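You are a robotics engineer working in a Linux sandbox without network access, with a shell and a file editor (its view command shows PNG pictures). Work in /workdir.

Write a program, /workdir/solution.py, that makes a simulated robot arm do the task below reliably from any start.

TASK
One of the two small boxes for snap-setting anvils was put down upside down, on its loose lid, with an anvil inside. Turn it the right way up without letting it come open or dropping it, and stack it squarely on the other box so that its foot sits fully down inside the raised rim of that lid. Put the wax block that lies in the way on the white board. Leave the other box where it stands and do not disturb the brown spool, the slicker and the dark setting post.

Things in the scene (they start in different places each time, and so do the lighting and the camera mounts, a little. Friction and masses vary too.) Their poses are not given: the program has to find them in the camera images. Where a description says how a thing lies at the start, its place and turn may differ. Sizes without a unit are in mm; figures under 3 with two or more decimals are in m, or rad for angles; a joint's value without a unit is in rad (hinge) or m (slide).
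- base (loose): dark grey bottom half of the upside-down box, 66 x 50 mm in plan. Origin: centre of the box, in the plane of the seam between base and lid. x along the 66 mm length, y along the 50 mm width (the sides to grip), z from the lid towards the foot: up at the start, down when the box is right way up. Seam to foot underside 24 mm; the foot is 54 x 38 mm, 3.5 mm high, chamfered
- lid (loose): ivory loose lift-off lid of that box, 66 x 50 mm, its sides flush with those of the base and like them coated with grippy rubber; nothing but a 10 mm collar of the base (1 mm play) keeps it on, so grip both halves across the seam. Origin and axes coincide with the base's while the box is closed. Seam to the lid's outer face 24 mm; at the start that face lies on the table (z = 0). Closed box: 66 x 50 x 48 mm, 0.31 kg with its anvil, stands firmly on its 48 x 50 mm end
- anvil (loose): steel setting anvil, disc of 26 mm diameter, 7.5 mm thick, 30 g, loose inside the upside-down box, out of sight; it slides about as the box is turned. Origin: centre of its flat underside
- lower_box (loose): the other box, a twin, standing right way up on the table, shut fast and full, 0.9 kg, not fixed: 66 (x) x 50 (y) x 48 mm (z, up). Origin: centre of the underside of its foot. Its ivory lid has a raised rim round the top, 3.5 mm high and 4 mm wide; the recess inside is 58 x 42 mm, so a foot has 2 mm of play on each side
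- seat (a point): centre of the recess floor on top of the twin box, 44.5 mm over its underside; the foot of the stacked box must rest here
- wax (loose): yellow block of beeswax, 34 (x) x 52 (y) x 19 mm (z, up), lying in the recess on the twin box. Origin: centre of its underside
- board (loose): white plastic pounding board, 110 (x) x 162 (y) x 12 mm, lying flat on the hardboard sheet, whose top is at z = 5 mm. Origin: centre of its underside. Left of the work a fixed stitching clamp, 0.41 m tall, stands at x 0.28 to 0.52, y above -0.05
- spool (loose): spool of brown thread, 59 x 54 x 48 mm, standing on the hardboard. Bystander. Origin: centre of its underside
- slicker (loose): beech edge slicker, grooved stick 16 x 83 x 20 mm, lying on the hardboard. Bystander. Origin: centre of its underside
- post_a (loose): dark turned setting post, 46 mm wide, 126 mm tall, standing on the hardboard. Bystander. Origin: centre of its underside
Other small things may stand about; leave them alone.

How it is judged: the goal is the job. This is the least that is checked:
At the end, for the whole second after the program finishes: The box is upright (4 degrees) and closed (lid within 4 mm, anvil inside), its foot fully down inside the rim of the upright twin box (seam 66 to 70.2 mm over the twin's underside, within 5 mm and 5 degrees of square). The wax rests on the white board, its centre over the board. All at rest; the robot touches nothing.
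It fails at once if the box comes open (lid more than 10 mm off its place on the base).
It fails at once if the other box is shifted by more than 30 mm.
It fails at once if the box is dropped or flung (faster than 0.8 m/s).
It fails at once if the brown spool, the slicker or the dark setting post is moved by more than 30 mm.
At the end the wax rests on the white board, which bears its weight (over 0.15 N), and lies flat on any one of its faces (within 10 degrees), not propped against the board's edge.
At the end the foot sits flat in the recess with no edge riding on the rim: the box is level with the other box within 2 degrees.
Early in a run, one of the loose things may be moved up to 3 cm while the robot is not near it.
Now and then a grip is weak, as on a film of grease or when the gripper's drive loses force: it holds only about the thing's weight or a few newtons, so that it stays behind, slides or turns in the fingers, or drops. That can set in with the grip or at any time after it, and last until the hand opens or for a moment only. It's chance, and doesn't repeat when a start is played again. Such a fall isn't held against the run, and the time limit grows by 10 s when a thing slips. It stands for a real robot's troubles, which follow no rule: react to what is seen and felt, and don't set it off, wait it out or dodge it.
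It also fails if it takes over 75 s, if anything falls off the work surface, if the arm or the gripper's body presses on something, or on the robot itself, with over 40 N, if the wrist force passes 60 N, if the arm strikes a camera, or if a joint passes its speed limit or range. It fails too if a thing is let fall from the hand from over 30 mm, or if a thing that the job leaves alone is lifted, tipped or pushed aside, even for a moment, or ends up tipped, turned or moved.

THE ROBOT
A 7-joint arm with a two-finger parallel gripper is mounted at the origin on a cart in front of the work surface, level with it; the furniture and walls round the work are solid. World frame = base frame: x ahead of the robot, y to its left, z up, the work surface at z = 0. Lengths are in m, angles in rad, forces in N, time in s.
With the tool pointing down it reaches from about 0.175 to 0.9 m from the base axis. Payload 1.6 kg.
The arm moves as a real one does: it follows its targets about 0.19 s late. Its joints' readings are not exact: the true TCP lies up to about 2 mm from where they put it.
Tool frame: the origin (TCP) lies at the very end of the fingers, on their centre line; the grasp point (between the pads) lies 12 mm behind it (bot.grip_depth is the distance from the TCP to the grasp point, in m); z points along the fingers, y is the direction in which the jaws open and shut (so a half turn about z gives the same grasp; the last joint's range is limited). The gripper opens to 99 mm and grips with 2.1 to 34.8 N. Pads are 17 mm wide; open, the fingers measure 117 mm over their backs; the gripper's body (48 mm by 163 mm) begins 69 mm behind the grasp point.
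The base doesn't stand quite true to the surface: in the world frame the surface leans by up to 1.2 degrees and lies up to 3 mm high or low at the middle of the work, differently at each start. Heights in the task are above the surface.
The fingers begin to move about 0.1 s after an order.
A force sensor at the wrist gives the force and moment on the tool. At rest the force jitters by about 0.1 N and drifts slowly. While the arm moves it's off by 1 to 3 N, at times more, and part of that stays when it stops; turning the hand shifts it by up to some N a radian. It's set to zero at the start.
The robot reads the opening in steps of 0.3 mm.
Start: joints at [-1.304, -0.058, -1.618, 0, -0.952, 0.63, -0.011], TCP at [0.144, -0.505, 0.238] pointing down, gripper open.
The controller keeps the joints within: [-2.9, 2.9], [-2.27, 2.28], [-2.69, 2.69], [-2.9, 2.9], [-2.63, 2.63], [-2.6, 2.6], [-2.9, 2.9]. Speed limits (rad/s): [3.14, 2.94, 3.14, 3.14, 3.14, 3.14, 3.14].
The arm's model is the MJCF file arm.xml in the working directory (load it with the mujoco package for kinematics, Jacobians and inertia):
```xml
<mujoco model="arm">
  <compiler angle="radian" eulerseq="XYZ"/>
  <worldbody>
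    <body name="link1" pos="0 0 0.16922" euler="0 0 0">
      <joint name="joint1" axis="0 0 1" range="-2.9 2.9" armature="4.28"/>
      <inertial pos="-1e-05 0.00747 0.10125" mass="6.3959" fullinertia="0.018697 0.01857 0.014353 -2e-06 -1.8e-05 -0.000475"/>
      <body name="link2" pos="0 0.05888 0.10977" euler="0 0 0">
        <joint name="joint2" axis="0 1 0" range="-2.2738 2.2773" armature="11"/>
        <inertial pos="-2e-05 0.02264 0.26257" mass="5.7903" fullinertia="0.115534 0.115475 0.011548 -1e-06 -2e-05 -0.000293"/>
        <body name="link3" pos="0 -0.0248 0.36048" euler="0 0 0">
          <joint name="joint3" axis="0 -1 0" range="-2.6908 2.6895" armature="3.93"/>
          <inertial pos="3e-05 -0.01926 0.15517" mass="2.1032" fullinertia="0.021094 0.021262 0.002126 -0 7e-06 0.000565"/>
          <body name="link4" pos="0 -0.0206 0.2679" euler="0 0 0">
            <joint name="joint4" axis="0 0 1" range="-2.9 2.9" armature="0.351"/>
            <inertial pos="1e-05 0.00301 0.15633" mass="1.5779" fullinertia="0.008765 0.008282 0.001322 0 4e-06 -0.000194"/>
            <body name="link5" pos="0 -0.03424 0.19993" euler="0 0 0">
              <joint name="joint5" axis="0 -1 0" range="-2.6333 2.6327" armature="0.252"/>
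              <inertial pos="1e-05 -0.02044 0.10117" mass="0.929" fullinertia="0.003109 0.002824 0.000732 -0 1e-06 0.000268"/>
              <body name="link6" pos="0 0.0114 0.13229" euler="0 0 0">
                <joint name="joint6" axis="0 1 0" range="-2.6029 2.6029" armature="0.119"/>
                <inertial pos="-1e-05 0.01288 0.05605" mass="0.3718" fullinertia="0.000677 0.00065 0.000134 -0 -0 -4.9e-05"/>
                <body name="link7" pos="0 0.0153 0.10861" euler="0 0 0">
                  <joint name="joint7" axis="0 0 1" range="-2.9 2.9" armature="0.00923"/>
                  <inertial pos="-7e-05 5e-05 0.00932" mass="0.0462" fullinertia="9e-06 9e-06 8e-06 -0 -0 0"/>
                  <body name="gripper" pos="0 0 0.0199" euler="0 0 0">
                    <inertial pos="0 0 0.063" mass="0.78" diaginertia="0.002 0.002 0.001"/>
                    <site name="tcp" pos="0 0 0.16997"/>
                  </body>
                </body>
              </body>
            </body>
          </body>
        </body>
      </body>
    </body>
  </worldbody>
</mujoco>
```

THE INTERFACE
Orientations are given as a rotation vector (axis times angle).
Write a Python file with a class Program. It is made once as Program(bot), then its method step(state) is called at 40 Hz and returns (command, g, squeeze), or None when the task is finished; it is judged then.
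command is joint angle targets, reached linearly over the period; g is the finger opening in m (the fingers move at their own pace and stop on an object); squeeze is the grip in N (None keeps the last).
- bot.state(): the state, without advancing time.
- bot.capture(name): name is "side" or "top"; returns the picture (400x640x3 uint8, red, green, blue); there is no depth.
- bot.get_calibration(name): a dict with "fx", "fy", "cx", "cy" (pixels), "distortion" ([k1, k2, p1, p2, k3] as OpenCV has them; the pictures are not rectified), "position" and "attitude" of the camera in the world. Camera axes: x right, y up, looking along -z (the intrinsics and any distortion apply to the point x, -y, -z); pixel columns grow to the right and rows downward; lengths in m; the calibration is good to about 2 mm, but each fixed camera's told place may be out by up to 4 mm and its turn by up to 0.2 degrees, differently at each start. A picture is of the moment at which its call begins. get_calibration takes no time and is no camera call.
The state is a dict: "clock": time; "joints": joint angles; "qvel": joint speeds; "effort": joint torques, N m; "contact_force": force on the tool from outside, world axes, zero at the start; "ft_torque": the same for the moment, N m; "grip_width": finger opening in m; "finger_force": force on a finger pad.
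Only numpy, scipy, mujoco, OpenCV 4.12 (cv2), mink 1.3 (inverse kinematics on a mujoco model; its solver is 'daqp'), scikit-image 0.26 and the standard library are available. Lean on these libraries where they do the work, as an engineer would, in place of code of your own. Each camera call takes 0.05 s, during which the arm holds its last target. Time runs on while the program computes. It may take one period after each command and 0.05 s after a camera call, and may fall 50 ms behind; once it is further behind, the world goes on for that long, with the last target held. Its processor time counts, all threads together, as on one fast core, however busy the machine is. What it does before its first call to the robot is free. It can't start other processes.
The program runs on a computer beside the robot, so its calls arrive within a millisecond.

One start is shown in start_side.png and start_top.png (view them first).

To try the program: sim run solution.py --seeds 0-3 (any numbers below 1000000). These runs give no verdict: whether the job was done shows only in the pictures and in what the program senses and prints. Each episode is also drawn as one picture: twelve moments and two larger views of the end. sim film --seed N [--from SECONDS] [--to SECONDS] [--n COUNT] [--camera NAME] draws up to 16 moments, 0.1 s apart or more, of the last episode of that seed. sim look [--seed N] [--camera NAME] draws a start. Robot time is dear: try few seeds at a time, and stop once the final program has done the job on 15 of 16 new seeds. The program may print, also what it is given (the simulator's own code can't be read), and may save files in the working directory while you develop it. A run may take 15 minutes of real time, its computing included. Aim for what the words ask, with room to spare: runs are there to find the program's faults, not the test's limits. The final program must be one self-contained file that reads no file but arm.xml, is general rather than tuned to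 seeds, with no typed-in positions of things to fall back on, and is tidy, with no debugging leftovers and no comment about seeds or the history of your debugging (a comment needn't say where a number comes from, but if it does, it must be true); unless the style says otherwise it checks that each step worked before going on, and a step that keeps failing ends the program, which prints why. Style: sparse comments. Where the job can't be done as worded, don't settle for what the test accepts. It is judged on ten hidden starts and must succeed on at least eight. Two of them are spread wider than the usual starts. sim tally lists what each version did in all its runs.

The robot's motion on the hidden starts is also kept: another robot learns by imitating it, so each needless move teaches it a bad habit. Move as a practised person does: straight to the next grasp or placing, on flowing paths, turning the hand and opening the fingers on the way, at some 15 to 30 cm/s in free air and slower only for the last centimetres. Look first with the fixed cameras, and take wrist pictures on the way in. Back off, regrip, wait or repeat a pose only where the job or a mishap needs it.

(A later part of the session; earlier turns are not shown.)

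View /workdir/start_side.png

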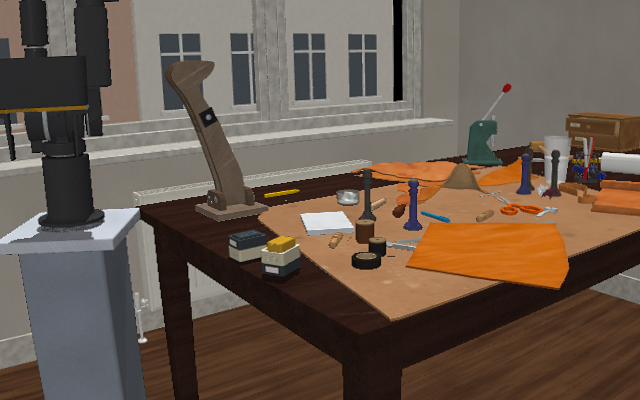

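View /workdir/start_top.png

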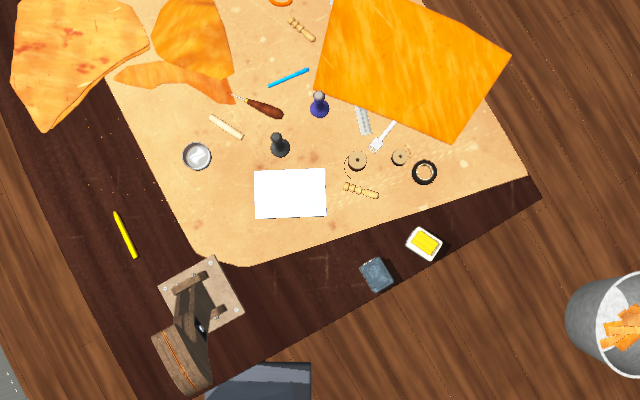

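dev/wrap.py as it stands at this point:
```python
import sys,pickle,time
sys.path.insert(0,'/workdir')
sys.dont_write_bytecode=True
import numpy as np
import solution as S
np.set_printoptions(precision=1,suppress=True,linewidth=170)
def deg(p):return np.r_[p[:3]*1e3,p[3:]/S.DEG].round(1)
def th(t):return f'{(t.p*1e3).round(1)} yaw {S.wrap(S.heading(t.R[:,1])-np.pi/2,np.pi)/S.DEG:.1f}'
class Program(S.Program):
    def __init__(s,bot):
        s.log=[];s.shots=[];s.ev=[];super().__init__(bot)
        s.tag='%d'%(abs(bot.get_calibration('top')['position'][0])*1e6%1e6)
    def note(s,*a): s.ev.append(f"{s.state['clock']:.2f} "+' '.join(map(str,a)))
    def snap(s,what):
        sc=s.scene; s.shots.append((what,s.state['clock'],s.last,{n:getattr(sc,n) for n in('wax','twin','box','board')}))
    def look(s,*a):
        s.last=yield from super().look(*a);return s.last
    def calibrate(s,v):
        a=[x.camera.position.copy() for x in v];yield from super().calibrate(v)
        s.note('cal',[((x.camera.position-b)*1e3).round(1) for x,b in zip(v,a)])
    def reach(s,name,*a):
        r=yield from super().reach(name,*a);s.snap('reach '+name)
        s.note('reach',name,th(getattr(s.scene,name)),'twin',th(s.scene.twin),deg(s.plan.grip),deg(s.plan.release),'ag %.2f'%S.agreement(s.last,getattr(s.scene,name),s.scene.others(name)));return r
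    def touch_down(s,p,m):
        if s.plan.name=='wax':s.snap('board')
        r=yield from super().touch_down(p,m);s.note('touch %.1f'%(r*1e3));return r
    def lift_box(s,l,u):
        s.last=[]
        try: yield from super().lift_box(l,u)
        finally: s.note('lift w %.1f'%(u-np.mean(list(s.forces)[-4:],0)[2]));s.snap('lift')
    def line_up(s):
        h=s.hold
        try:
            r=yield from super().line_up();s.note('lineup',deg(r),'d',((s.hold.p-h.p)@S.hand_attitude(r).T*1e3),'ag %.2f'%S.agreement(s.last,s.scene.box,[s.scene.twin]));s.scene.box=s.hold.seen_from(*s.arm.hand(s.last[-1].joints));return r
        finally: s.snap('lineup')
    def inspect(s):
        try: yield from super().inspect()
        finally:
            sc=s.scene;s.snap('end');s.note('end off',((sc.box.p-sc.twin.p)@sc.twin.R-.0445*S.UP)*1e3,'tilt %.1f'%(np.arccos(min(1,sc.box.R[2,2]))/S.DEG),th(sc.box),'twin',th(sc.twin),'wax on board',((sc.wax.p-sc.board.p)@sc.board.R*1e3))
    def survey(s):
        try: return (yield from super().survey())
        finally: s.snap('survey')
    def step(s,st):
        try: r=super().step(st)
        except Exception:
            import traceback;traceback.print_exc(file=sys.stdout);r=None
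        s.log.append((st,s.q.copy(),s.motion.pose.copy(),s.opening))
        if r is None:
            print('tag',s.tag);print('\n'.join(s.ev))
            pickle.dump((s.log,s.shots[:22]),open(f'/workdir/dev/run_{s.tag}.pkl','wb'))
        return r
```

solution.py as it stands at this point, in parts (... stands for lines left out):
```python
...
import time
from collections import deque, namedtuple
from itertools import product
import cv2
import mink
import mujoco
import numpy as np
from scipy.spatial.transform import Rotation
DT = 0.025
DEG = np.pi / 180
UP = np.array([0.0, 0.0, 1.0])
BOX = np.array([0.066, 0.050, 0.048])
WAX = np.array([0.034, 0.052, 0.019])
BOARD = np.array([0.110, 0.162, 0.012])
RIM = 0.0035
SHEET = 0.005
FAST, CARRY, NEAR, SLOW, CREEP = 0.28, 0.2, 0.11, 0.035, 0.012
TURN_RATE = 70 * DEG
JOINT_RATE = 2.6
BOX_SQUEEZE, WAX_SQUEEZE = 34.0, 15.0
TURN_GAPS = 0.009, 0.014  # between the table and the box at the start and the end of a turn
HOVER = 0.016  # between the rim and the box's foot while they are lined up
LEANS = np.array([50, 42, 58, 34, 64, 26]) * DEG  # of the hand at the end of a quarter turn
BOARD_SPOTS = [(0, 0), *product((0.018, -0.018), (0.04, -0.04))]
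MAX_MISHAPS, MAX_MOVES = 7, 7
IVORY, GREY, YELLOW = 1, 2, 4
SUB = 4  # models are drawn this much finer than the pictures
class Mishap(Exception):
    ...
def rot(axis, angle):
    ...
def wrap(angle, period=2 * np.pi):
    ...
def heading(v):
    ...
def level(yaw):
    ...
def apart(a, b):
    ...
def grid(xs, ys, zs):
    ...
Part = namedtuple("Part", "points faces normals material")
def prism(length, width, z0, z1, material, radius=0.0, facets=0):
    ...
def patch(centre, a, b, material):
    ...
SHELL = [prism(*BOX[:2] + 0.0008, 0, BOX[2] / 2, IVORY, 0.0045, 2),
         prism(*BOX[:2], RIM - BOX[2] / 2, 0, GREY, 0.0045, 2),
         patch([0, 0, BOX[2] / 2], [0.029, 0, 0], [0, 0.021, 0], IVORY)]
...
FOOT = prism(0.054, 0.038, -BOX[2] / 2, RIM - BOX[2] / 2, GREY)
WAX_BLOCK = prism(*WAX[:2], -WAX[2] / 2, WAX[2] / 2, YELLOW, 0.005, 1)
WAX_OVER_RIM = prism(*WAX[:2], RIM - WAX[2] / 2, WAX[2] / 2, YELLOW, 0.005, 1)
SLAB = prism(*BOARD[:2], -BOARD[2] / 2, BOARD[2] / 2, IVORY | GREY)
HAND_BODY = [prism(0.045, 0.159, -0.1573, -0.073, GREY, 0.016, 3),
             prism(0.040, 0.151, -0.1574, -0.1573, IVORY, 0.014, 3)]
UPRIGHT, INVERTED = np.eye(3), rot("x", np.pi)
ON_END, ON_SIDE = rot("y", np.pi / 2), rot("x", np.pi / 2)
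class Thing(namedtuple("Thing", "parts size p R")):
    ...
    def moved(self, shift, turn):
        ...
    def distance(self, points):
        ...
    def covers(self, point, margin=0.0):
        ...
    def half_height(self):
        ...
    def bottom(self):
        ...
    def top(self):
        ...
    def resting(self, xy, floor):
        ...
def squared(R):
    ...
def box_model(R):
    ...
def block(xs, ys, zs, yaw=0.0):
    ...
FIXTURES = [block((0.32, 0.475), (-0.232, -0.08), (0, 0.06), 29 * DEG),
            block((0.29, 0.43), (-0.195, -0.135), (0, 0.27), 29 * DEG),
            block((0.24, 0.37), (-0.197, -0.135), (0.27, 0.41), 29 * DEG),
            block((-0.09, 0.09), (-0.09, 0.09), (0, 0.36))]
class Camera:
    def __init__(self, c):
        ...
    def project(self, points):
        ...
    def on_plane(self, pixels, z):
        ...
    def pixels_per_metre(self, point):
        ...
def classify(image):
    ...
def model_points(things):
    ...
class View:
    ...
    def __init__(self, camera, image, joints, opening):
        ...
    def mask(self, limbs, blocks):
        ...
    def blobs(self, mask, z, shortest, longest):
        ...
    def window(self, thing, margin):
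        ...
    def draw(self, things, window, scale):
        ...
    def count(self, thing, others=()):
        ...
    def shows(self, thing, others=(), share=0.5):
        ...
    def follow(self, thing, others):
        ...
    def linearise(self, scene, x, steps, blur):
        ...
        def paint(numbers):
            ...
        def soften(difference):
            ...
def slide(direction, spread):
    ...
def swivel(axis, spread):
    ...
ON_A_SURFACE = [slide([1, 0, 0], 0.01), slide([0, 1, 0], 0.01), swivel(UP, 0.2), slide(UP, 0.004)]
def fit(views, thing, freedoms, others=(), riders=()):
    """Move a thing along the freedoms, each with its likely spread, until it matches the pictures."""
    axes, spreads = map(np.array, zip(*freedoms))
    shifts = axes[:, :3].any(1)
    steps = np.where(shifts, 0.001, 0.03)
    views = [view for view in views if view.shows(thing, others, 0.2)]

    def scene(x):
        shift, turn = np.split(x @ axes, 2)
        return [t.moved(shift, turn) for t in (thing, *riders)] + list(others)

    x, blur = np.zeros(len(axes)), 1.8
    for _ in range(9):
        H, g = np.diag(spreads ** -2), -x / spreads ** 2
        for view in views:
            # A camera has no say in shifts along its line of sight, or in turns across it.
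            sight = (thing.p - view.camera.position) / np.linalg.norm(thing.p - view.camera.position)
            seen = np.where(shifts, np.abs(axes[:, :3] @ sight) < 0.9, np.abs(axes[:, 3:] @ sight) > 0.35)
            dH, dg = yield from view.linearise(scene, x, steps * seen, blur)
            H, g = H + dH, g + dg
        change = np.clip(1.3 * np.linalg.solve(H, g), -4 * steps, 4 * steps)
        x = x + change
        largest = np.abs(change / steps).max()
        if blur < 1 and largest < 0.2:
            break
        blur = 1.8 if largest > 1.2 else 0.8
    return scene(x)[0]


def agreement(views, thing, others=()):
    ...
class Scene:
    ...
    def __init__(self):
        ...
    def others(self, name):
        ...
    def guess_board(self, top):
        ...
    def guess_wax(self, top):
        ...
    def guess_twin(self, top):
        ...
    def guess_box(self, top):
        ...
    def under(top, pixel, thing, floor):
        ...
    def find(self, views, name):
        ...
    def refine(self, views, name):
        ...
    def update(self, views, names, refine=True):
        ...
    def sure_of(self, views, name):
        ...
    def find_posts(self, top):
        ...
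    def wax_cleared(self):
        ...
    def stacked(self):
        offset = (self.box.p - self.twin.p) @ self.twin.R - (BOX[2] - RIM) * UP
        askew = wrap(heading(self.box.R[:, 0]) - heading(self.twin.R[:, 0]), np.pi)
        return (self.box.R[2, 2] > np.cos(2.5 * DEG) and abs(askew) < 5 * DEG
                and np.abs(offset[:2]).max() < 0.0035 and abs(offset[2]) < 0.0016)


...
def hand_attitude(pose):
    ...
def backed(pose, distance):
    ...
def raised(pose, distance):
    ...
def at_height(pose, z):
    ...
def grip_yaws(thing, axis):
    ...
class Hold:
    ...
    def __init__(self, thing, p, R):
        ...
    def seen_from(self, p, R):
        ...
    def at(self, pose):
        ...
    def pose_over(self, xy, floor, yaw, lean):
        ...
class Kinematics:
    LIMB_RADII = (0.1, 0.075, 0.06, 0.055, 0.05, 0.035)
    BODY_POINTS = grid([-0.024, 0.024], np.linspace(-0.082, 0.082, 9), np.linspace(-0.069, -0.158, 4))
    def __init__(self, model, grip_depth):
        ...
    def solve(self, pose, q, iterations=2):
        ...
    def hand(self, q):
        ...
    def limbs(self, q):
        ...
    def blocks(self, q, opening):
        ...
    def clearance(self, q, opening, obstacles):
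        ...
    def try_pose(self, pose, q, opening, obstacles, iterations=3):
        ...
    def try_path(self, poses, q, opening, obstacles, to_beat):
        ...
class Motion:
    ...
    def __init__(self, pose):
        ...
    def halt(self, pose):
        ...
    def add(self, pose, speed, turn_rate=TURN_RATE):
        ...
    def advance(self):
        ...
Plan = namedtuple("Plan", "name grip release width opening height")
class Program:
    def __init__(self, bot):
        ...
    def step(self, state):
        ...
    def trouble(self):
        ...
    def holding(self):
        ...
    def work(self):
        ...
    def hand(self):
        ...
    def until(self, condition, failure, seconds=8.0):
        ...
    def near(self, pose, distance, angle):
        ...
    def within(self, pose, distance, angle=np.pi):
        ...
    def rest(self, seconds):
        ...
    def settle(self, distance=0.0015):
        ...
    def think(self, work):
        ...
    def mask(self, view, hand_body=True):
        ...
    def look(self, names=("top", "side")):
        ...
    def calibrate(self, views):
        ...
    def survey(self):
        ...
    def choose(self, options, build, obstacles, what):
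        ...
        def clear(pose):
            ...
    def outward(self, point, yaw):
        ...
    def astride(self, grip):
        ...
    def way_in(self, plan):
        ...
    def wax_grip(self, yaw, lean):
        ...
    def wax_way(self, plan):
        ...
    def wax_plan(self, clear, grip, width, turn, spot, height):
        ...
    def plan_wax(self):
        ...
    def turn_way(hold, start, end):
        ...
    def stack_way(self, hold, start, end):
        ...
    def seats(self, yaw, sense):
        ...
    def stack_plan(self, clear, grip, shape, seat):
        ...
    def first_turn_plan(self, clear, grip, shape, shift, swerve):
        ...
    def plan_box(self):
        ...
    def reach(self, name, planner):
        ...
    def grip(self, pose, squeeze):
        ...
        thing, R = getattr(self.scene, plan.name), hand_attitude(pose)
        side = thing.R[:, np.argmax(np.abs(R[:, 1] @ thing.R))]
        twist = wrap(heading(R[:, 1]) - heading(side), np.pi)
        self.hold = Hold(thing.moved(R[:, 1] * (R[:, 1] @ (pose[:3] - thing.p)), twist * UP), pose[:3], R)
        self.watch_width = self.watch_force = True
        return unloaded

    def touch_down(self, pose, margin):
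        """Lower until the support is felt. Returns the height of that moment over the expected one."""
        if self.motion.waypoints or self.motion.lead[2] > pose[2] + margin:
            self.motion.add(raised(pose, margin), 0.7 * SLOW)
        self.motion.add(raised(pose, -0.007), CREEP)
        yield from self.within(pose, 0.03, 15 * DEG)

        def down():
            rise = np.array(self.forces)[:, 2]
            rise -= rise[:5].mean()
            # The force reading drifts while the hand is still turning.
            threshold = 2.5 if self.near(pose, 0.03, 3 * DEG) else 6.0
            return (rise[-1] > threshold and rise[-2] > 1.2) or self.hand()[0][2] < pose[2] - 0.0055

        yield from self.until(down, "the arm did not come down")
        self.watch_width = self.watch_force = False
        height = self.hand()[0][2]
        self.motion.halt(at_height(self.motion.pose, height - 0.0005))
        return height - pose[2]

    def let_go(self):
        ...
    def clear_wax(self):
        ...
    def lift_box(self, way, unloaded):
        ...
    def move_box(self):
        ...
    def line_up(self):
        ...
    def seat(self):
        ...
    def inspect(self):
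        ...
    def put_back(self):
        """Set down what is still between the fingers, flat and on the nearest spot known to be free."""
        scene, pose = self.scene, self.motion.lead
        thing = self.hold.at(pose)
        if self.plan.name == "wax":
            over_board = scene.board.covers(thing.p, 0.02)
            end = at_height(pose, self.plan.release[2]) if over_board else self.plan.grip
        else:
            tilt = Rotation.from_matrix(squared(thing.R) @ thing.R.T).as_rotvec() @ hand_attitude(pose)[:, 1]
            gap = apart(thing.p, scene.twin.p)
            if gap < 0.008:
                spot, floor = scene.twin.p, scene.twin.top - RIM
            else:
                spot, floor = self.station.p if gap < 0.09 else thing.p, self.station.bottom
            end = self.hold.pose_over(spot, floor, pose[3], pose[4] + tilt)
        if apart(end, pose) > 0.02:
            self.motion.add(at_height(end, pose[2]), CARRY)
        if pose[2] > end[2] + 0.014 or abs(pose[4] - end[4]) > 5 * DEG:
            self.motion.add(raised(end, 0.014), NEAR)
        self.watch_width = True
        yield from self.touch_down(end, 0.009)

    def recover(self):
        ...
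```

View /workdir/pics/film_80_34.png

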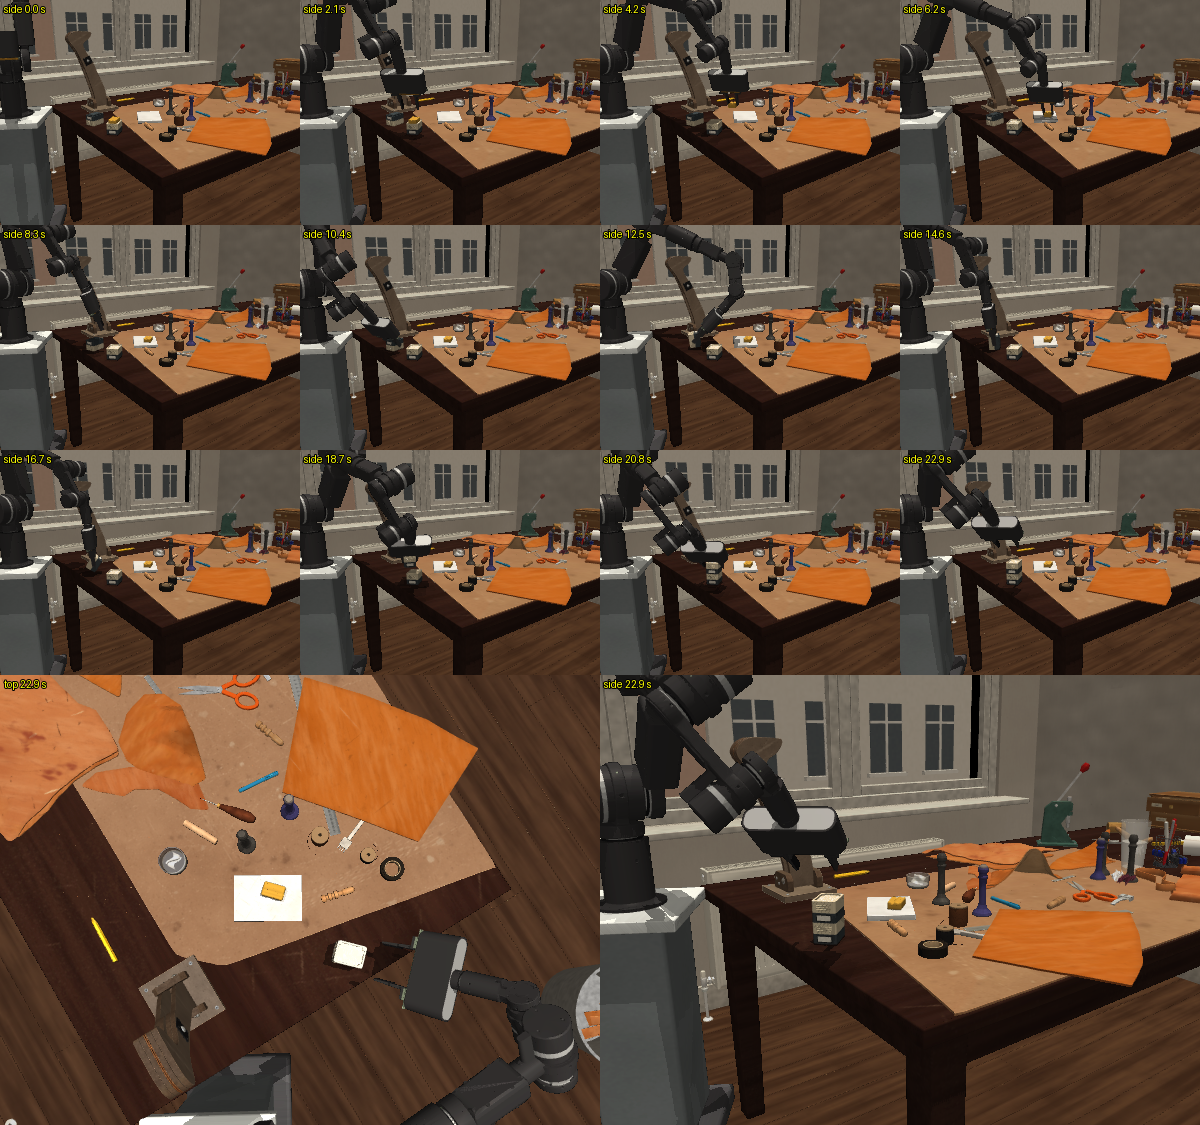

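```bash
cd /workdir/dev && cat tr.py; python tr.py 492296 8.7 10.6 2; python tr.py 492296 16.0 17.9 2
```

```text
from util import *
from solution import *
K=Kinematics(mujoco.MjModel.from_xml_path('/workdir/arm.xml'),.0115)
log,shots=pickle.load(open(f'/workdir/dev/run_{sys.argv[1]}.pkl','rb'))
for st,q,p,g in log[::int(sys.argv[4]) if len(sys.argv)>4 else 2]:
    if float(sys.argv[2])<st['clock']<float(sys.argv[3]):
        h,R=K.hand(st['joints']);print('%.2f'%st['clock'],np.r_[p[:3]*1e3,p[3:]/DEG].round(1),(h*1e3).round(1),round(np.arccos(-R[2,2])/DEG,1),st['contact_force'].round(1),st['ft_torque'],round(st['grip_width']*1e3,1),round(st['finger_force'],1))
8.75 [ 543.2 -433.5   25.2 -119.9  -40. ] [ 548.5 -424.1   38.2] 40.0 [-0.9  2.9  2.3] [ 0.37 -0.2   0.06] 70.0 0.0
8.80 [ 542.5 -434.7   23.6 -119.9  -40. ] [ 547.1 -426.6   34.7] 40.0 [-0.2  2.2  1.7] [ 0.36 -0.19  0.07] 70.0 0.0
8.85 [ 542.1 -435.3   22.7 -119.9  -40. ] [ 545.7 -428.9   31.5] 40.0 [-1.3  1.8  1.4] [ 0.37 -0.19  0.06] 70.0 0.0
8.90 [ 542.  -435.5   22.4 -119.9  -40. ] [ 544.5 -430.8   28.7] 40.0 [-0.7  2.4  1. ] [ 0.38 -0.2   0.07] 70.0 0.0
8.95 [ 542.  -435.5   22.4 -119.9  -40. ] [ 543.4 -432.4   26.4] 40.0 [-0.8  3.1  0.4] [ 0.37 -0.2   0.07] 70.0 0.0
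9.00 [ 542.  -435.5   22.4 -119.9  -40. ] [ 542.7 -433.6   24.7] 40.0 [-0.4  2.6  1.2] [ 0.37 -0.19  0.06] 70.0 0.0
9.05 [ 542.  -435.5   22.4 -119.9  -40. ] [ 542.3 -434.3   23.7] 40.0 [-1.   2.6  1.2] [ 0.37 -0.19  0.06] 70.0 0.0
9.10 [ 542.  -435.5   22.4 -119.9  -40. ] [ 542.2 -434.8   23.1] 40.0 [-0.6  3.   1. ] [ 0.37 -0.2   0.07] 70.0 0.0
9.15 [ 542.  -435.5   22.4 -119.9  -40. ] [ 542.2 -435.1   23. ] 40.0 [-0.4  2.8  0.8] [ 0.38 -0.18  0.07] 68.2 0.0
9.20 [ 542.  -435.5   22.4 -119.9  -40. ] [ 542.4 -435.2   23. ] 40.0 [-0.7  3.   1.1] [ 0.37 -0.19  0.06] 59.2 0.0
9.25 [ 542.  -435.5   22.4 -119.9  -40. ] [ 542.6 -435.3   22.9] 40.0 [-1.3  4.3  3.2] [ 0.34 -0.03 -0.09] 49.9 34.0
9.30 [ 542.  -435.5   22.6 -119.9  -40. ] [ 542.6 -435.3   23. ] 40.0 [-0.8  4.1  2.6] [ 0.36 -0.14 -0.01] 49.9 34.0
9.35 [ 542.  -435.5   23.2 -119.9  -40. ] [ 542.6 -435.3   22.9] 40.0 [-0.7  4.2  2.7] [ 0.35 -0.17 -0.01] 49.9 34.0
9.40 [ 542.  -435.5   24.2 -119.9  -40. ] [ 542.6 -435.4   23. ] 40.0 [-0.6  4.2  2.9] [ 0.35 -0.15 -0.  ] 49.9 34.0
9.45 [ 542.  -435.5   24.8 -119.9  -40. ] [ 542.6 -435.4   22.9] 40.0 [-0.4  3.3  1.9] [ 0.31 -0.22  0.01] 49.9 19.9
9.50 [ 542.  -435.5   24.7 -119.9  -40. ] [ 542.6 -435.4   22.9] 40.0 [0.1 2.8 0.3] [ 0.4  -0.38  0.11] 49.9 12.1
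9.55 [ 542.  -435.5   24.5 -119.9  -40. ] [ 542.5 -435.5   23.1] 40.0 [ 0.3  2.2 -0.2] [ 0.4  -0.41  0.14] 49.9 11.4
9.60 [ 542.  -435.5   24.2 -119.9  -40. ] [ 542.5 -435.6   23.4] 40.0 [-0.3  2.4 -0.3] [ 0.43 -0.35  0.1 ] 49.9 11.3
9.65 [ 542.  -435.5   23.7 -119.9  -40. ] [ 542.4 -435.7   23.8] 40.0 [-0.7  2.4 -0.2] [ 0.41 -0.34  0.1 ] 49.9 11.3
9.70 [ 542.  -435.5   23.2 -119.9  -40. ] [ 542.4 -435.7   24. ] 40.0 [-0.6  2.5  0.1] [ 0.41 -0.33  0.1 ] 49.9 11.3
9.75 [ 542.  -435.5   22.6 -119.9  -40. ] [ 542.4 -435.7   24. ] 40.0 [-0.3  2.8  0.3] [ 0.4  -0.34  0.11] 49.9 11.3
9.80 [ 542.  -435.5   22.  -119.9  -40. ] [ 542.4 -435.7   24. ] 40.0 [-0.2  2.8  0.2] [ 0.41 -0.35  0.11] 49.9 11.3
9.85 [ 542.  -435.5   21.4 -119.9  -40. ] [ 542.3 -435.7   24. ] 40.0 [-0.3  3.   1.5] [ 0.35 -0.33  0.1 ] 49.9 11.3
9.90 [ 542.  -435.5   20.8 -119.9  -40. ] [ 542.3 -435.7   23.8] 40.0 [0.4 2.8 2.4] [ 0.17 -0.38  0.22] 49.9 11.3
9.95 [ 542.  -435.5   20.2 -119.9  -40. ] [ 542.3 -435.8   23.5] 40.0 [0.8 2.5 2.1] [ 0.15 -0.44  0.28] 49.9 11.3
10.00 [ 542.  -435.5   19.6 -119.9  -40. ] [ 542.3 -435.7   22.9] 40.0 [1.  2.2 2.3] [ 0.14 -0.43  0.28] 49.9 11.3
10.05 [ 542.  -435.5   19.  -119.9  -40. ] [ 542.3 -435.7   22.2] 40.0 [1.2 2.  2.5] [ 0.12 -0.45  0.3 ] 49.9 11.3
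10.10 [ 542.  -435.5   18.4 -119.9  -40. ] [ 542.3 -435.7   21.4] 40.0 [1.2 2.5 2.4] [ 0.13 -0.47  0.29] 49.9 11.3
10.15 [ 542.  -435.5   17.8 -119.9  -40. ] [ 542.4 -435.7   20.7] 40.0 [1.1 2.5 2.2] [ 0.11 -0.49  0.32] 49.9 11.3
10.20 [ 542.  -435.5   17.2 -119.9  -40. ] [ 542.4 -435.7   20. ] 40.0 [1.4 2.2 2.4] [ 0.11 -0.5   0.32] 49.9 11.3
10.25 [ 542.  -435.5   16.6 -119.9  -40. ] [ 542.4 -435.6   19.3] 40.0 [1.5 2.  1.9] [ 0.11 -0.51  0.34] 49.9 11.3
10.30 [ 542.  -435.5   16.1 -119.9  -40. ] [ 542.4 -435.6   18.7] 40.0 [1.4 2.1 2.2] [ 0.08 -0.52  0.35] 49.9 11.3
10.35 [ 542.  -435.5   15.7 -119.9  -40. ] [ 542.4 -435.6   18.1] 40.0 [1.4 1.9 1.9] [ 0.09 -0.53  0.35] 49.9 11.3
10.40 [ 542.  -435.5   15.5 -119.9  -40. ] [ 542.4 -435.6   17.5] 40.0 [1.7 2.4 1.8] [ 0.09 -0.54  0.34] 49.9 11.3
10.45 [ 542.  -435.5   15.4 -119.9  -40. ] [ 542.3 -435.6   17. ] 40.0 [1.8 1.7 2. ] [ 0.09 -0.54  0.34] 49.9 11.3
10.50 [ 542.  -435.5   16.2 -119.9  -40. ] [ 542.3 -435.6   16.5] 40.0 [1.7 1.6 2.2] [ 0.08 -0.54  0.33] 49.9 11.3
10.55 [ 542.  -435.5   16.2 -119.9  -40. ] [ 542.3 -435.6   16.2] 40.0 [2.1 2.  2.9] [-0.01 -0.52  0.33] 49.9 11.6
16.05 [ 539.7 -435.3   34.5 -119.7  -39.7] [ 540.1 -434.6   38.8] 30.1 [-1.7  1.9  0.8] [ 0.29 -0.16  0.05] 70.0 0.0
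16.10 [ 539.2 -435.5   33.2 -119.9  -40. ] [ 540.4 -434.2   37.6] 32.9 [-0.4  1.4  1.1] [ 0.31 -0.17  0.06] 70.0 0.0
16.15 [ 538.9 -435.6   32.4 -119.9  -40. ] [ 540.6 -433.8   36.1] 35.1 [-0.2  2.6  0.8] [ 0.35 -0.19  0.06] 70.0 0.0
16.20 [ 538.8 -435.6   32.2 -120.   -40. ] [ 540.5 -433.5   34.3] 36.8 [0.1 1.6 0.3] [ 0.36 -0.2   0.06] 70.0 0.0
16.25 [ 538.8 -435.6   32.2 -120.   -40. ] [ 540.3 -433.4   32.7] 38.0 [0.3 2.5 0.8] [ 0.38 -0.2   0.07] 70.0 0.0
16.30 [ 538.8 -435.6   32.2 -120.   -40. ] [ 539.9 -433.7   31.9] 38.7 [-0.7  2.1  0.6] [ 0.39 -0.21  0.07] 70.0 0.0
16.35 [ 538.8 -435.6   32.2 -120.   -40. ] [ 539.4 -434.3   31.8] 39.2 [-0.7  2.3  0.5] [ 0.39 -0.2   0.05] 70.0 0.0
16.40 [ 538.8 -435.6   32.2 -120.   -40. ] [ 539.1 -435.    32.3] 39.5 [-0.7  2.3  1.5] [ 0.37 -0.19  0.05] 70.0 0.0
16.45 [ 538.8 -435.6   32.2 -120.   -40. ] [ 538.9 -435.7   33. ] 39.7 [-0.8  2.4  1.5] [ 0.36 -0.2   0.07] 64.3 0.0
16.50 [ 538.8 -435.6   32.2 -120.   -40. ] [ 538.7 -436.1   33.5] 39.8 [-0.5  2.5  1.4] [ 0.36 -0.21  0.06] 53.5 0.0
16.55 [ 538.8 -435.6   32.3 -120.   -40. ] [ 538.8 -436.2   33.6] 39.8 [-0.3  2.7 -0.4] [ 0.47 -0.3   0.1 ] 49.9 34.0
16.60 [ 538.8 -435.6   32.7 -120.   -40. ] [ 538.8 -436.2   33.6] 39.9 [-0.1  3.2  0.7] [ 0.47 -0.27  0.1 ] 49.9 34.0
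16.65 [ 538.8 -435.6   33.5 -120.   -40. ] [ 538.8 -436.2   33.6] 39.9 [-0.1  2.9  1.1] [ 0.43 -0.26  0.09] 49.9 34.0
16.70 [ 538.8 -435.6   34.7 -120.   -40. ] [ 538.8 -436.2   33.6] 40.0 [-0.2  2.6  1. ] [ 0.37 -0.27  0.09] 49.9 34.0
16.75 [ 538.8 -435.6   35.4 -120.   -40. ] [ 538.9 -436.2   33.6] 40.0 [-0.4  2.   0.8] [ 0.25 -0.35  0.11] 49.9 19.0
16.80 [ 538.8 -435.6   35.3 -120.   -40. ] [ 538.9 -436.1   33.7] 40.0 [0.2 1.6 0.7] [ 0.22 -0.38  0.19] 49.9 17.1
16.85 [ 538.8 -435.6   35.1 -120.   -40. ] [ 538.9 -436.1   33.9] 40.0 [ 0.3  2.5 -0.2] [ 0.35 -0.42  0.18] 49.9 16.9
16.90 [ 538.8 -435.6   34.8 -120.   -40. ] [ 538.9 -436.    34.2] 40.0 [ 0.3  2.4 -0.6] [ 0.38 -0.44  0.18] 49.9 16.9
16.95 [ 538.8 -435.6   34.3 -120.   -40. ] [ 538.9 -435.9   34.5] 40.0 [ 0.2  2.4 -0.6] [ 0.4  -0.43  0.18] 49.9 16.9
17.00 [ 538.8 -435.6   33.8 -120.   -40. ] [ 538.9 -435.8   34.7] 40.0 [ 0.2  2.  -0.3] [ 0.39 -0.44  0.19] 49.9 16.9
17.05 [ 538.8 -435.6   33.2 -120.   -40. ] [ 539.  -435.8   34.8] 40.0 [0.4 1.9 0.2] [ 0.3  -0.41  0.2 ] 49.9 16.9
17.10 [ 538.8 -435.6   32.6 -120.   -40. ] [ 539.  -435.8   34.8] 40.0 [0.4 1.9 0.5] [ 0.25 -0.37  0.18] 49.9 16.9
17.15 [ 538.8 -435.6   32.  -120.   -40. ] [ 539.  -435.8   34.7] 40.0 [0.1 2.  1.7] [ 0.16 -0.32  0.16] 49.9 16.9
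17.20 [ 538.8 -435.6   31.4 -120.   -40. ] [ 539.  -435.8   34.6] 40.0 [-0.1  2.2  1.9] [ 0.13 -0.26  0.16] 49.9 16.9
17.25 [ 538.8 -435.6   30.8 -120.   -40. ] [ 539.  -435.7   34.1] 40.0 [-0.3  2.1  2.2] [ 0.12 -0.27  0.16] 49.9 16.9
17.30 [ 538.8 -435.6   30.2 -120.   -40. ] [ 539.  -435.7   33.5] 40.0 [-0.2  1.9  2.1] [ 0.1  -0.32  0.2 ] 49.9 16.9
17.35 [ 538.8 -435.6   29.6 -120.   -40. ] [ 539.1 -435.7   32.8] 40.0 [0.4 2.4 2. ] [ 0.16 -0.32  0.18] 49.9 16.9
17.40 [ 538.8 -435.6   29.  -120.   -40. ] [ 539.1 -435.5   32. ] 40.0 [-0.1  2.3  2.5] [ 0.15 -0.34  0.18] 49.9 16.9
17.45 [ 538.8 -435.6   28.4 -120.   -40. ] [ 539.1 -435.5   31.2] 40.0 [0.6 2.6 2.8] [ 0.15 -0.35  0.21] 49.9 16.9
17.50 [ 538.8 -435.6   27.8 -120.   -40. ] [ 539.1 -435.5   30.5] 40.0 [0.8 2.9 2.2] [ 0.16 -0.37  0.22] 49.9 16.9
17.55 [ 538.8 -435.6   27.2 -120.   -40. ] [ 539.1 -435.5   29.8] 40.0 [0.8 2.6 2.4] [ 0.15 -0.38  0.23] 49.9 16.9
17.60 [ 538.8 -435.6   26.6 -120.   -40. ] [ 539.1 -435.5   29.2] 40.0 [0.9 2.2 3. ] [ 0.14 -0.39  0.22] 49.9 16.9
17.65 [ 538.8 -435.6   26.1 -120.   -40. ] [ 539.1 -435.5   28.5] 40.0 [0.7 2.2 2.7] [ 0.13 -0.38  0.23] 49.9 16.9
17.70 [ 538.8 -435.6   25.7 -120.   -40. ] [ 539.1 -435.5   27.9] 40.0 [0.7 2.1 2.8] [ 0.13 -0.4   0.24] 49.9 16.9
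17.75 [ 538.8 -435.6   25.4 -120.   -40. ] [ 539.1 -435.5   27.3] 40.0 [1.  1.9 2.8] [ 0.12 -0.41  0.24] 49.9 16.9
17.80 [ 538.8 -435.6   25.3 -120.   -40. ] [ 539.1 -435.5   26.8] 40.0 [1.2 2.5 2.7] [ 0.11 -0.42  0.26] 49.9 16.9
17.85 [ 538.8 -435.6   26.  -120.   -40. ] [ 539.1 -435.5   26.3] 40.0 [0.8 2.3 2.4] [ 0.11 -0.46  0.27] 49.9 16.9
```

```bash
cd /workdir/dev && cat off.py ed.py util.py; ls start_*.pkl | wc -l
```

```text
from util import *
import solution as S
from solution import *
import glob
class Bot:
    grip_depth=.0115
    def __init__(s,d):s.d=d
    def state(s):return s.d['state']
    def capture(s,n):return s.d[n][0]
    def get_calibration(s,n):return s.d[n][1]
T=[];T2=[]
def deg(p):return np.r_[p[:3]*1e3,p[3:]/DEG].round()
for k in sorted(int(f[10:-4]) for f in glob.glob('dev/start_*pkl')):
    P=Program(Bot(pickle.load(open(f'dev/start_{k}.pkl','rb'))));sc=P.scene
    t=time.process_time();V=run(P.survey());t1=time.process_time()-t
    a0=[round(agreement(V,getattr(sc,n),sc.others(n)),2) for n in('wax','twin','box','board')]
    t=time.process_time();run(P.plan_wax());t2=time.process_time()-t;pw=P.plan
    for p in np.linspace(P.home,pw.release,20):P.q=P.arm.solve(p,P.q)
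    P.motion.halt(backed(pw.release,.025))
    t=time.process_time();run(P.plan_box());t3=time.process_time()-t;pb=P.plan
    t=time.process_time();run(sc.update(V,['twin','wax','box','board']));t4=time.process_time()-t
    a=[round(agreement(V,getattr(sc,n),sc.others(n)),2) for n in('wax','twin','box','board')]
    print(k,np.array([t1,t2,t3,t4]),np.array(a0),np.array(a),'z',np.array([sc.twin.bottom,sc.box.bottom,sc.board.bottom-.005])*1e3,len(sc.posts),'\n   ',deg(pw.grip),deg(pw.release),round(pw.height,2),deg(pb.grip),deg(pb.release),pb.opening)
    im=V[0].image[60:380,180:560,::-1].copy();[cv2.circle(im,V[0].camera.project(p.p*[1,1,0])[0].astype(int)-[180,60],16,(0,255,0)) for p in sc.posts];T2.append(im[:190])
    if k in(3,5,10,20):
        for v in V: T+=[overlay(v,[getattr(sc,n)]+sc.others(n),half=28,f=7) for n in('twin','box')]
tile(T,4,'/tmp/a.png')
tile(T2,4,'/tmp/b.png')
s=open('/workdir/solution.py').read()
def rep(a,b):
    global s
    assert a in s,a
    s=s.replace(a,b)
def cut(a,b,new):
    global s
    i=s.index(a);s=s[:i]+new+s[s.index(b,i):]
def save(): open('/workdir/solution.py','w').write(s)
import sys,pickle,time
sys.path.insert(0,'/workdir/dev');sys.path.insert(0,'/workdir')
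import numpy as np,cv2
np.set_printoptions(precision=2,suppress=True,linewidth=170)
def run(g):
    try:
        while True: next(g)
    except StopIteration as e: return e.value
def overlay(v,things,c=None,half=34,f=5):
    u=v.camera.project(things[0].p if c is None else c)[0].astype(int); u=np.clip(u,half,[640-half,400-half])
    w=np.s_[u[1]-half:u[1]+half,u[0]-half:u[0]+half]
    im=(255*(v.image[w]/255.)**.7).astype('u1'); im[v.free[w]==0,2]=140
    im=cv2.resize(im,None,fx=f,fy=f,interpolation=cv2.INTER_NEAREST)
    L=v.draw(things,w,f); e=(L!=np.roll(L,1,0))|(L!=np.roll(L,1,1)); im[e]=(0,255,0)
    return im[...,::-1]
def tile(L,n,path):
    L=L+[L[0]*0]*(-len(L)%n);cv2.imwrite(path,np.vstack([np.hstack(L[i:i+n]) for i in range(0,len(L),n)]))
64
```

```bash
cd /workdir && cat > dev/zchk.py <<'E'
from util import *
from solution import *
import glob
class Bot:
    grip_depth=.0115
    def __init__(s,d):s.d=d
    def state(s):return s.d['state']
    def capture(s,n):return s.d[n][0]
    def get_calibration(s,n):return s.d[n][1]
T=[]
for k in sorted(int(f[10:-4]) for f in glob.glob('dev/start_*pkl')):
    P=Program(Bot(pickle.load(open(f'dev/start_{k}.pkl','rb'))));sc=P.scene
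    V=run(P.survey())
    run(sc.update(V,['box','twin','wax']));z=[sc.twin.bottom,sc.box.bottom]
    a=agreement(V,sc.twin,sc.others('twin'))
    out=[]
    for dz in (-.006,.006):
        t=sc.twin.moved(dz*UP,np.zeros(3));w=sc.wax.moved(dz*UP,np.zeros(3))
        out.append(run(fit(V,t,ON_A_SURFACE,[sc.box],[w])).bottom)
    flag=np.ptp([*out,z[0]])>.002
    if flag or a<.7: 
        print(k,np.array(z)*1e3,round(a,2),np.array(out)*1e3)
        T+=[overlay(V[1],[sc.twin,sc.wax],half=28,f=6)]
if T:tile(T,4,'/tmp/a.png')
E
python dev/zchk.py
```

```text
0 [0.11 2.14] 0.85 [-0.29  5.58]
2 [ 0.29 -7.95] 0.64 [-5.58 11.8 ]
7 [ 1.78 -1.75] 0.79 [ 0.95 11.45]
8 [6.78 2.17] 0.68 [ 6.63 17.14]
9 [-0.83 -0.71] 0.82 [-1.68  5.46]
15 [2.07 4.15] 0.86 [1.99 6.78]
465970 [-3.08 -4.72] 0.72 [-9.99 -2.05]
484778 [3.71 3.25] 0.7 [0.91 5.95]
494872 [-0.72 -0.63] 0.87 [-1.02 11.69]
497159 [ 0.25 -1.37] 0.75 [0.19 4.45]
500314 [ 0.31 -4.78] 0.71 [-0.49  1.55]
500997 [-0.76 -1.45] 0.83 [-0.78  4.76]
506418 [-1.02  1.3 ] 0.8 [-1.28  9.09]
509595 [ 1.6 -0.3] 0.69 [1.54 1.66]
515762 [-0.21  1.28] 0.64 [-10.08   0.28]
526660 [3.59 2.31] 0.8 [3.47 5.55]
539564 [-1.79  1.19] 0.89 [-1.68  5.16]
```

```bash
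cd /workdir && cat > dev/zchk2.py <<'E'
exec(open('dev/zchk.py').read().split('T=[]')[0])
bad=0
for k in sorted(int(f[10:-4]) for f in glob.glob('dev/start_*pkl')):
    P=Program(Bot(pickle.load(open(f'dev/start_{k}.pkl','rb'))));sc=P.scene
    V=run(P.survey())
    line=[k]
    for name in('box','twin'):
        t0=getattr(sc,name);res=[]
        for d0 in(-.005,0,.005):
            def at(dz):
                t=t0.moved(dz*UP,np.zeros(3));w=sc.wax.moved(dz*UP,np.zeros(3))
                return t,w
            def score(dz):
                t,w=at(dz)
                if name=='box':return agreement(V[1:],t,[sc.twin,sc.wax])
                return agreement(V[1:],t,[sc.box,w])
            dz=max(d0+np.arange(-.012,.0121,.002),key=score)
            t,w=at(dz)
            r=run(fit(V,t,ON_A_SURFACE,[sc.box],[w]) if name=='twin' else fit(V,t,ON_A_SURFACE,[sc.twin,sc.wax]))
            res.append([dz*1e3,r.bottom*1e3])
        res=np.array(res);line+=[res[:,0].round(),res[:,1].round(1)]
    if np.ptp(line[2])>1 or np.ptp(line[4])>1 or abs(line[2][1]-line[4][1])>5 or k==2: print(*line)
E
python dev/zchk2.py
```

```text
2 [-9. -8. -7.] [-7.9 -8.  -7.9] [ -9. -10.  -7.] [-10.5 -10.5 -10.5]
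15 [5. 4. 5.] [4.1 4.2 4.1] [3. 2. 3.] [6.7 2.  6.7]
465970 [-5. -6. -5.] [-4.7 -4.8 -4.7] [-11. -10.  -7.] [-9.9 -9.9 -9.9]
```

```bash
cd /workdir && cat > dev/zchk3.py <<'E'
exec(open('dev/zchk.py').read().split('T=[]')[0])
T=[]
for k,zs in((2,(-.0105,.0003)),(15,(.002,.0067)),(465970,(-.0099,-.003)),(515762,(-.010,-.0002))):
    P=Program(Bot(pickle.load(open(f'dev/start_{k}.pkl','rb'))));sc=P.scene
    V=run(P.survey())
    print(k,np.array([agreement(V[1:],sc.twin.moved(dz*UP,np.zeros(3)),[sc.box,sc.wax.moved(dz*UP,np.zeros(3))]) for dz in np.arange(-.014,.0121,.002)]))
    for z in zs:
        t=sc.twin.moved(z*UP,np.zeros(3));w=sc.wax.moved(z*UP,np.zeros(3))
        r=run(fit(V,t,ON_A_SURFACE,[sc.box],[w]));w=w.moved(r.p-t.p,np.zeros(3))
        print('  ',r.bottom,r.p,agreement(V[1:],r,[sc.box,w]))
        T+=[overlay(V[1],[r,w],c=sc.twin.p,half=26,f=7)]
    T+=[cv2.resize(overlay(V[1],[r.moved(UP,np.zeros(3))],c=sc.twin.p,half=26,f=7),None,fx=1,fy=1)]
tile(T,3,'/tmp/a.png')
E
python dev/zchk3.py
```

View /tmp/a.png

```text
2 [0.69 0.77 0.82 0.78 0.7  0.62 0.56 0.5  0.44 0.38 0.33 0.27 0.2  0.14]
   -0.010541007986936971 [ 0.44 -0.22  0.01] 0.8040455120101138
   0.0004842234605275039 [ 0.44 -0.22  0.02] 0.4917617237008872
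15 [0.44 0.45 0.47 0.52 0.57 0.62 0.64 0.76 0.83 0.75 0.66 0.61 0.55 0.48]
   0.0019982162431535257 [ 0.45 -0.19  0.03] 0.8468468468468469
   0.006956126801894256 [ 0.45 -0.19  0.03] 0.6057347670250897
465970 [0.67 0.76 0.8  0.77 0.68 0.62 0.56 0.5  0.45 0.42 0.37 0.3  0.23 0.17]
   -0.009921023572510108 [ 0.44 -0.15  0.01] 0.7927536231884058
   -0.008734593936336283 [ 0.44 -0.15  0.02] 0.7727930535455861
515762 [0.67 0.76 0.76 0.71 0.65 0.61 0.56 0.5  0.47 0.44 0.39 0.32 0.27 0.22]
   -0.009985998939583681 [ 0.51 -0.36  0.01] 0.7593220338983051
   -0.0006048979231696866 [ 0.51 -0.36  0.02] 0.5130237825594564
```

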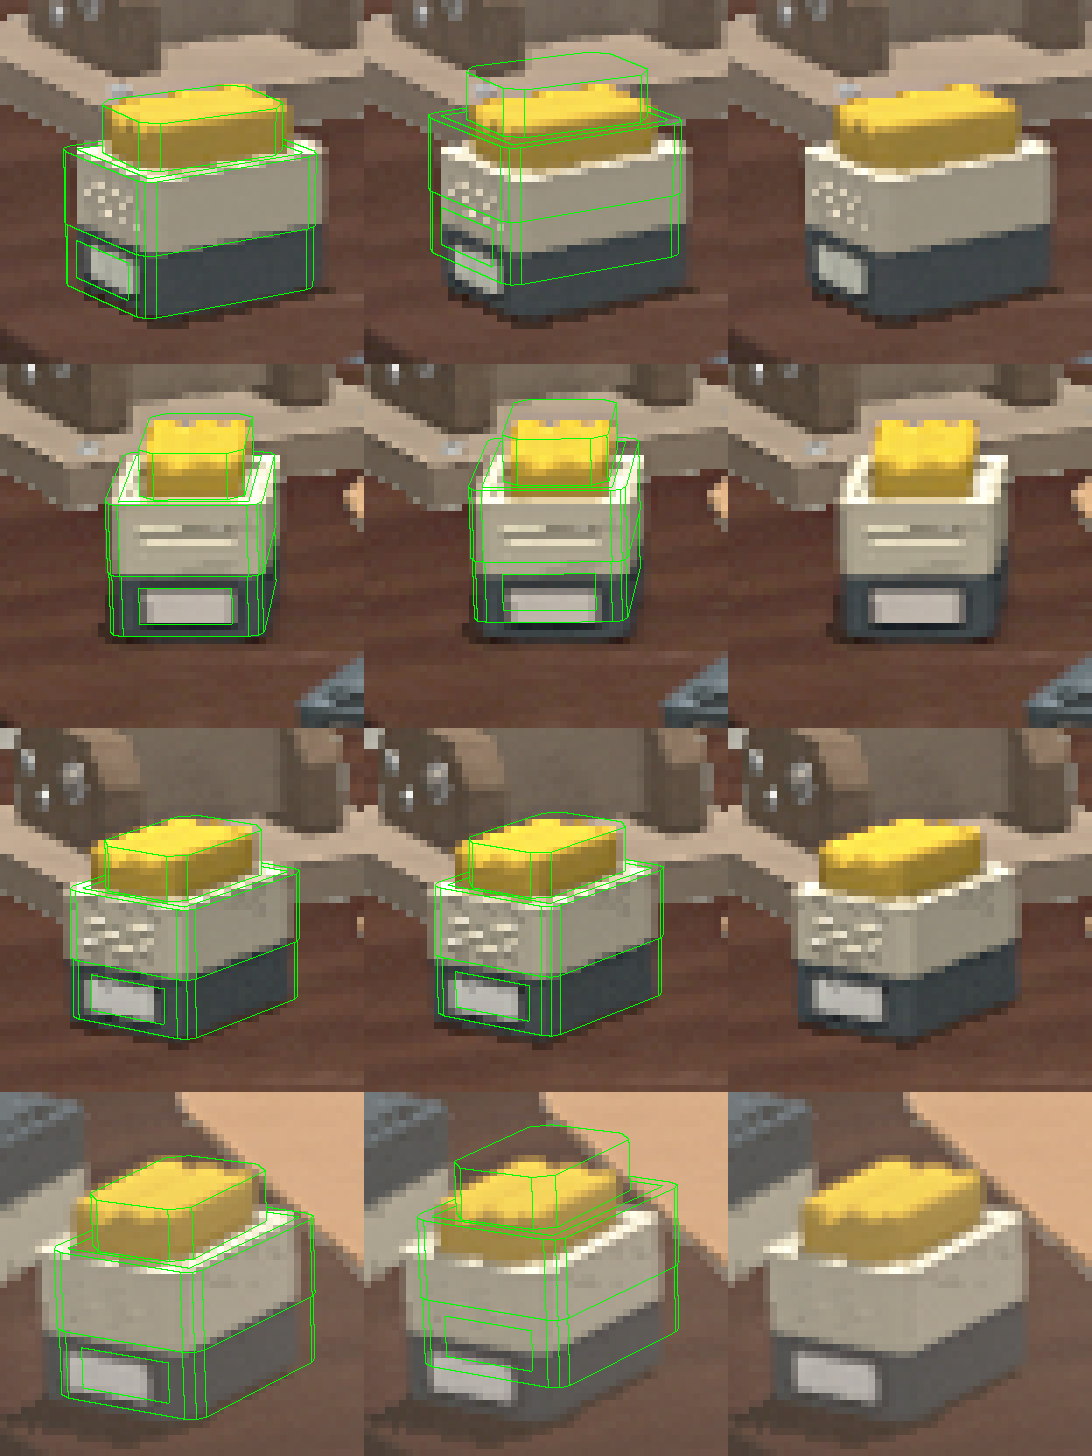

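```bash
cd /workdir/dev && python - <<'E'
from ed import *
rep('''    x, blur = np.zeros(len(axes)), 1.8
    for _ in range(9):
''','''    # The fit has a short reach, so a coarse search in height comes first.
    x, blur = np.zeros(len(axes)), 1.8
    upwards = axes[:, 2] == 1
    if views and upwards.any():
        heights, scores = 0.002 * np.arange(-6, 6), []
        for height in heights:
            first, *rest = scene(height * upwards)
            scores.append(agreement(views[-1:], first, rest) + 0.06 * (height == 0))
            yield
        x = heights[np.argmax(scores)] * upwards
    for _ in range(9):
''')
rep('''    def touch_down(self, pose, margin):
        """Lower until the support is felt. Returns the height of that moment over the expected one."""''',
'''    def touch_down(self, pose, margin, overrun=0.0055):
        """Lower until the support is felt. Returns the height of that moment over the expected one."""''')
rep("self.motion.add(raised(pose, -0.007), CREEP)","self.motion.add(raised(pose, -overrun - 0.0015), CREEP)")
rep("self.hand()[0][2] < pose[2] - 0.0055","self.hand()[0][2] < pose[2] - overrun")
rep('''        self.watch_width = True
        yield from self.touch_down(end, 0.009)''','''        # A thing in a weak grip only sags, and its landing may not be felt.
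        self.watch_width = True
        yield from self.touch_down(end, 0.009, overrun=0.001)''')
rep("self.box.R[2, 2] > np.cos(2.5 * DEG)","self.box.R[2, 2] > np.cos(2.8 * DEG)")
rep("np.abs(offset[:2]).max() < 0.0035 and abs(offset[2]) < 0.0016","np.abs(offset[:2]).max() < 0.004 and -0.002 < offset[2] < 0.0013")
save()
E
sed -i 's/def touch_down(s,p,m):/def touch_down(s,p,m,**k):/; s/super().touch_down(p,m)/super().touch_down(p,m,**k)/' wrap.py
cd .. && python dev/zchk.py; cat dev/replay.py | head -40
```

```text
8 [6.77 2.17] 0.68 [6.59 6.56]
484778 [3.71 3.25] 0.7 [0.91 4.07]
509595 [ 1.6 -0.3] 0.69 [1.54 1.6 ]
from util import *
from solution import *
for tag in sys.argv[1:]:
  log,shots=pickle.load(open(f'/workdir/dev/run_{tag}.pkl','rb'));print(tag)
  sc=Scene();sc.__dict__.update(shots[0][3])
  for what,t,views,b in shots[1:]:
    t0=time.process_time()
    if what=='reach wax': run(sc.update(views,['box','twin','wax']))
    elif what=='board': sc.wax=b['wax'];run(sc.update(views,['board']))
    elif what=='reach box': sc.wax=b['wax'];sc.box=b['box'];run(sc.update(views,['box','twin']))
    else: continue
    print('  ',what,sc.twin.p*1e3,sc.box.p*1e3,sc.board.p*1e3,round(time.process_time()-t0,2))
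  b=shots[-1][3];print('   end twin',b['twin'].p*1e3, 'wax',b['wax'].p*1e3)
  views=shots[-1][2];run(sc.update(views,['board']));print('   end board',sc.board.p*1e3)
```

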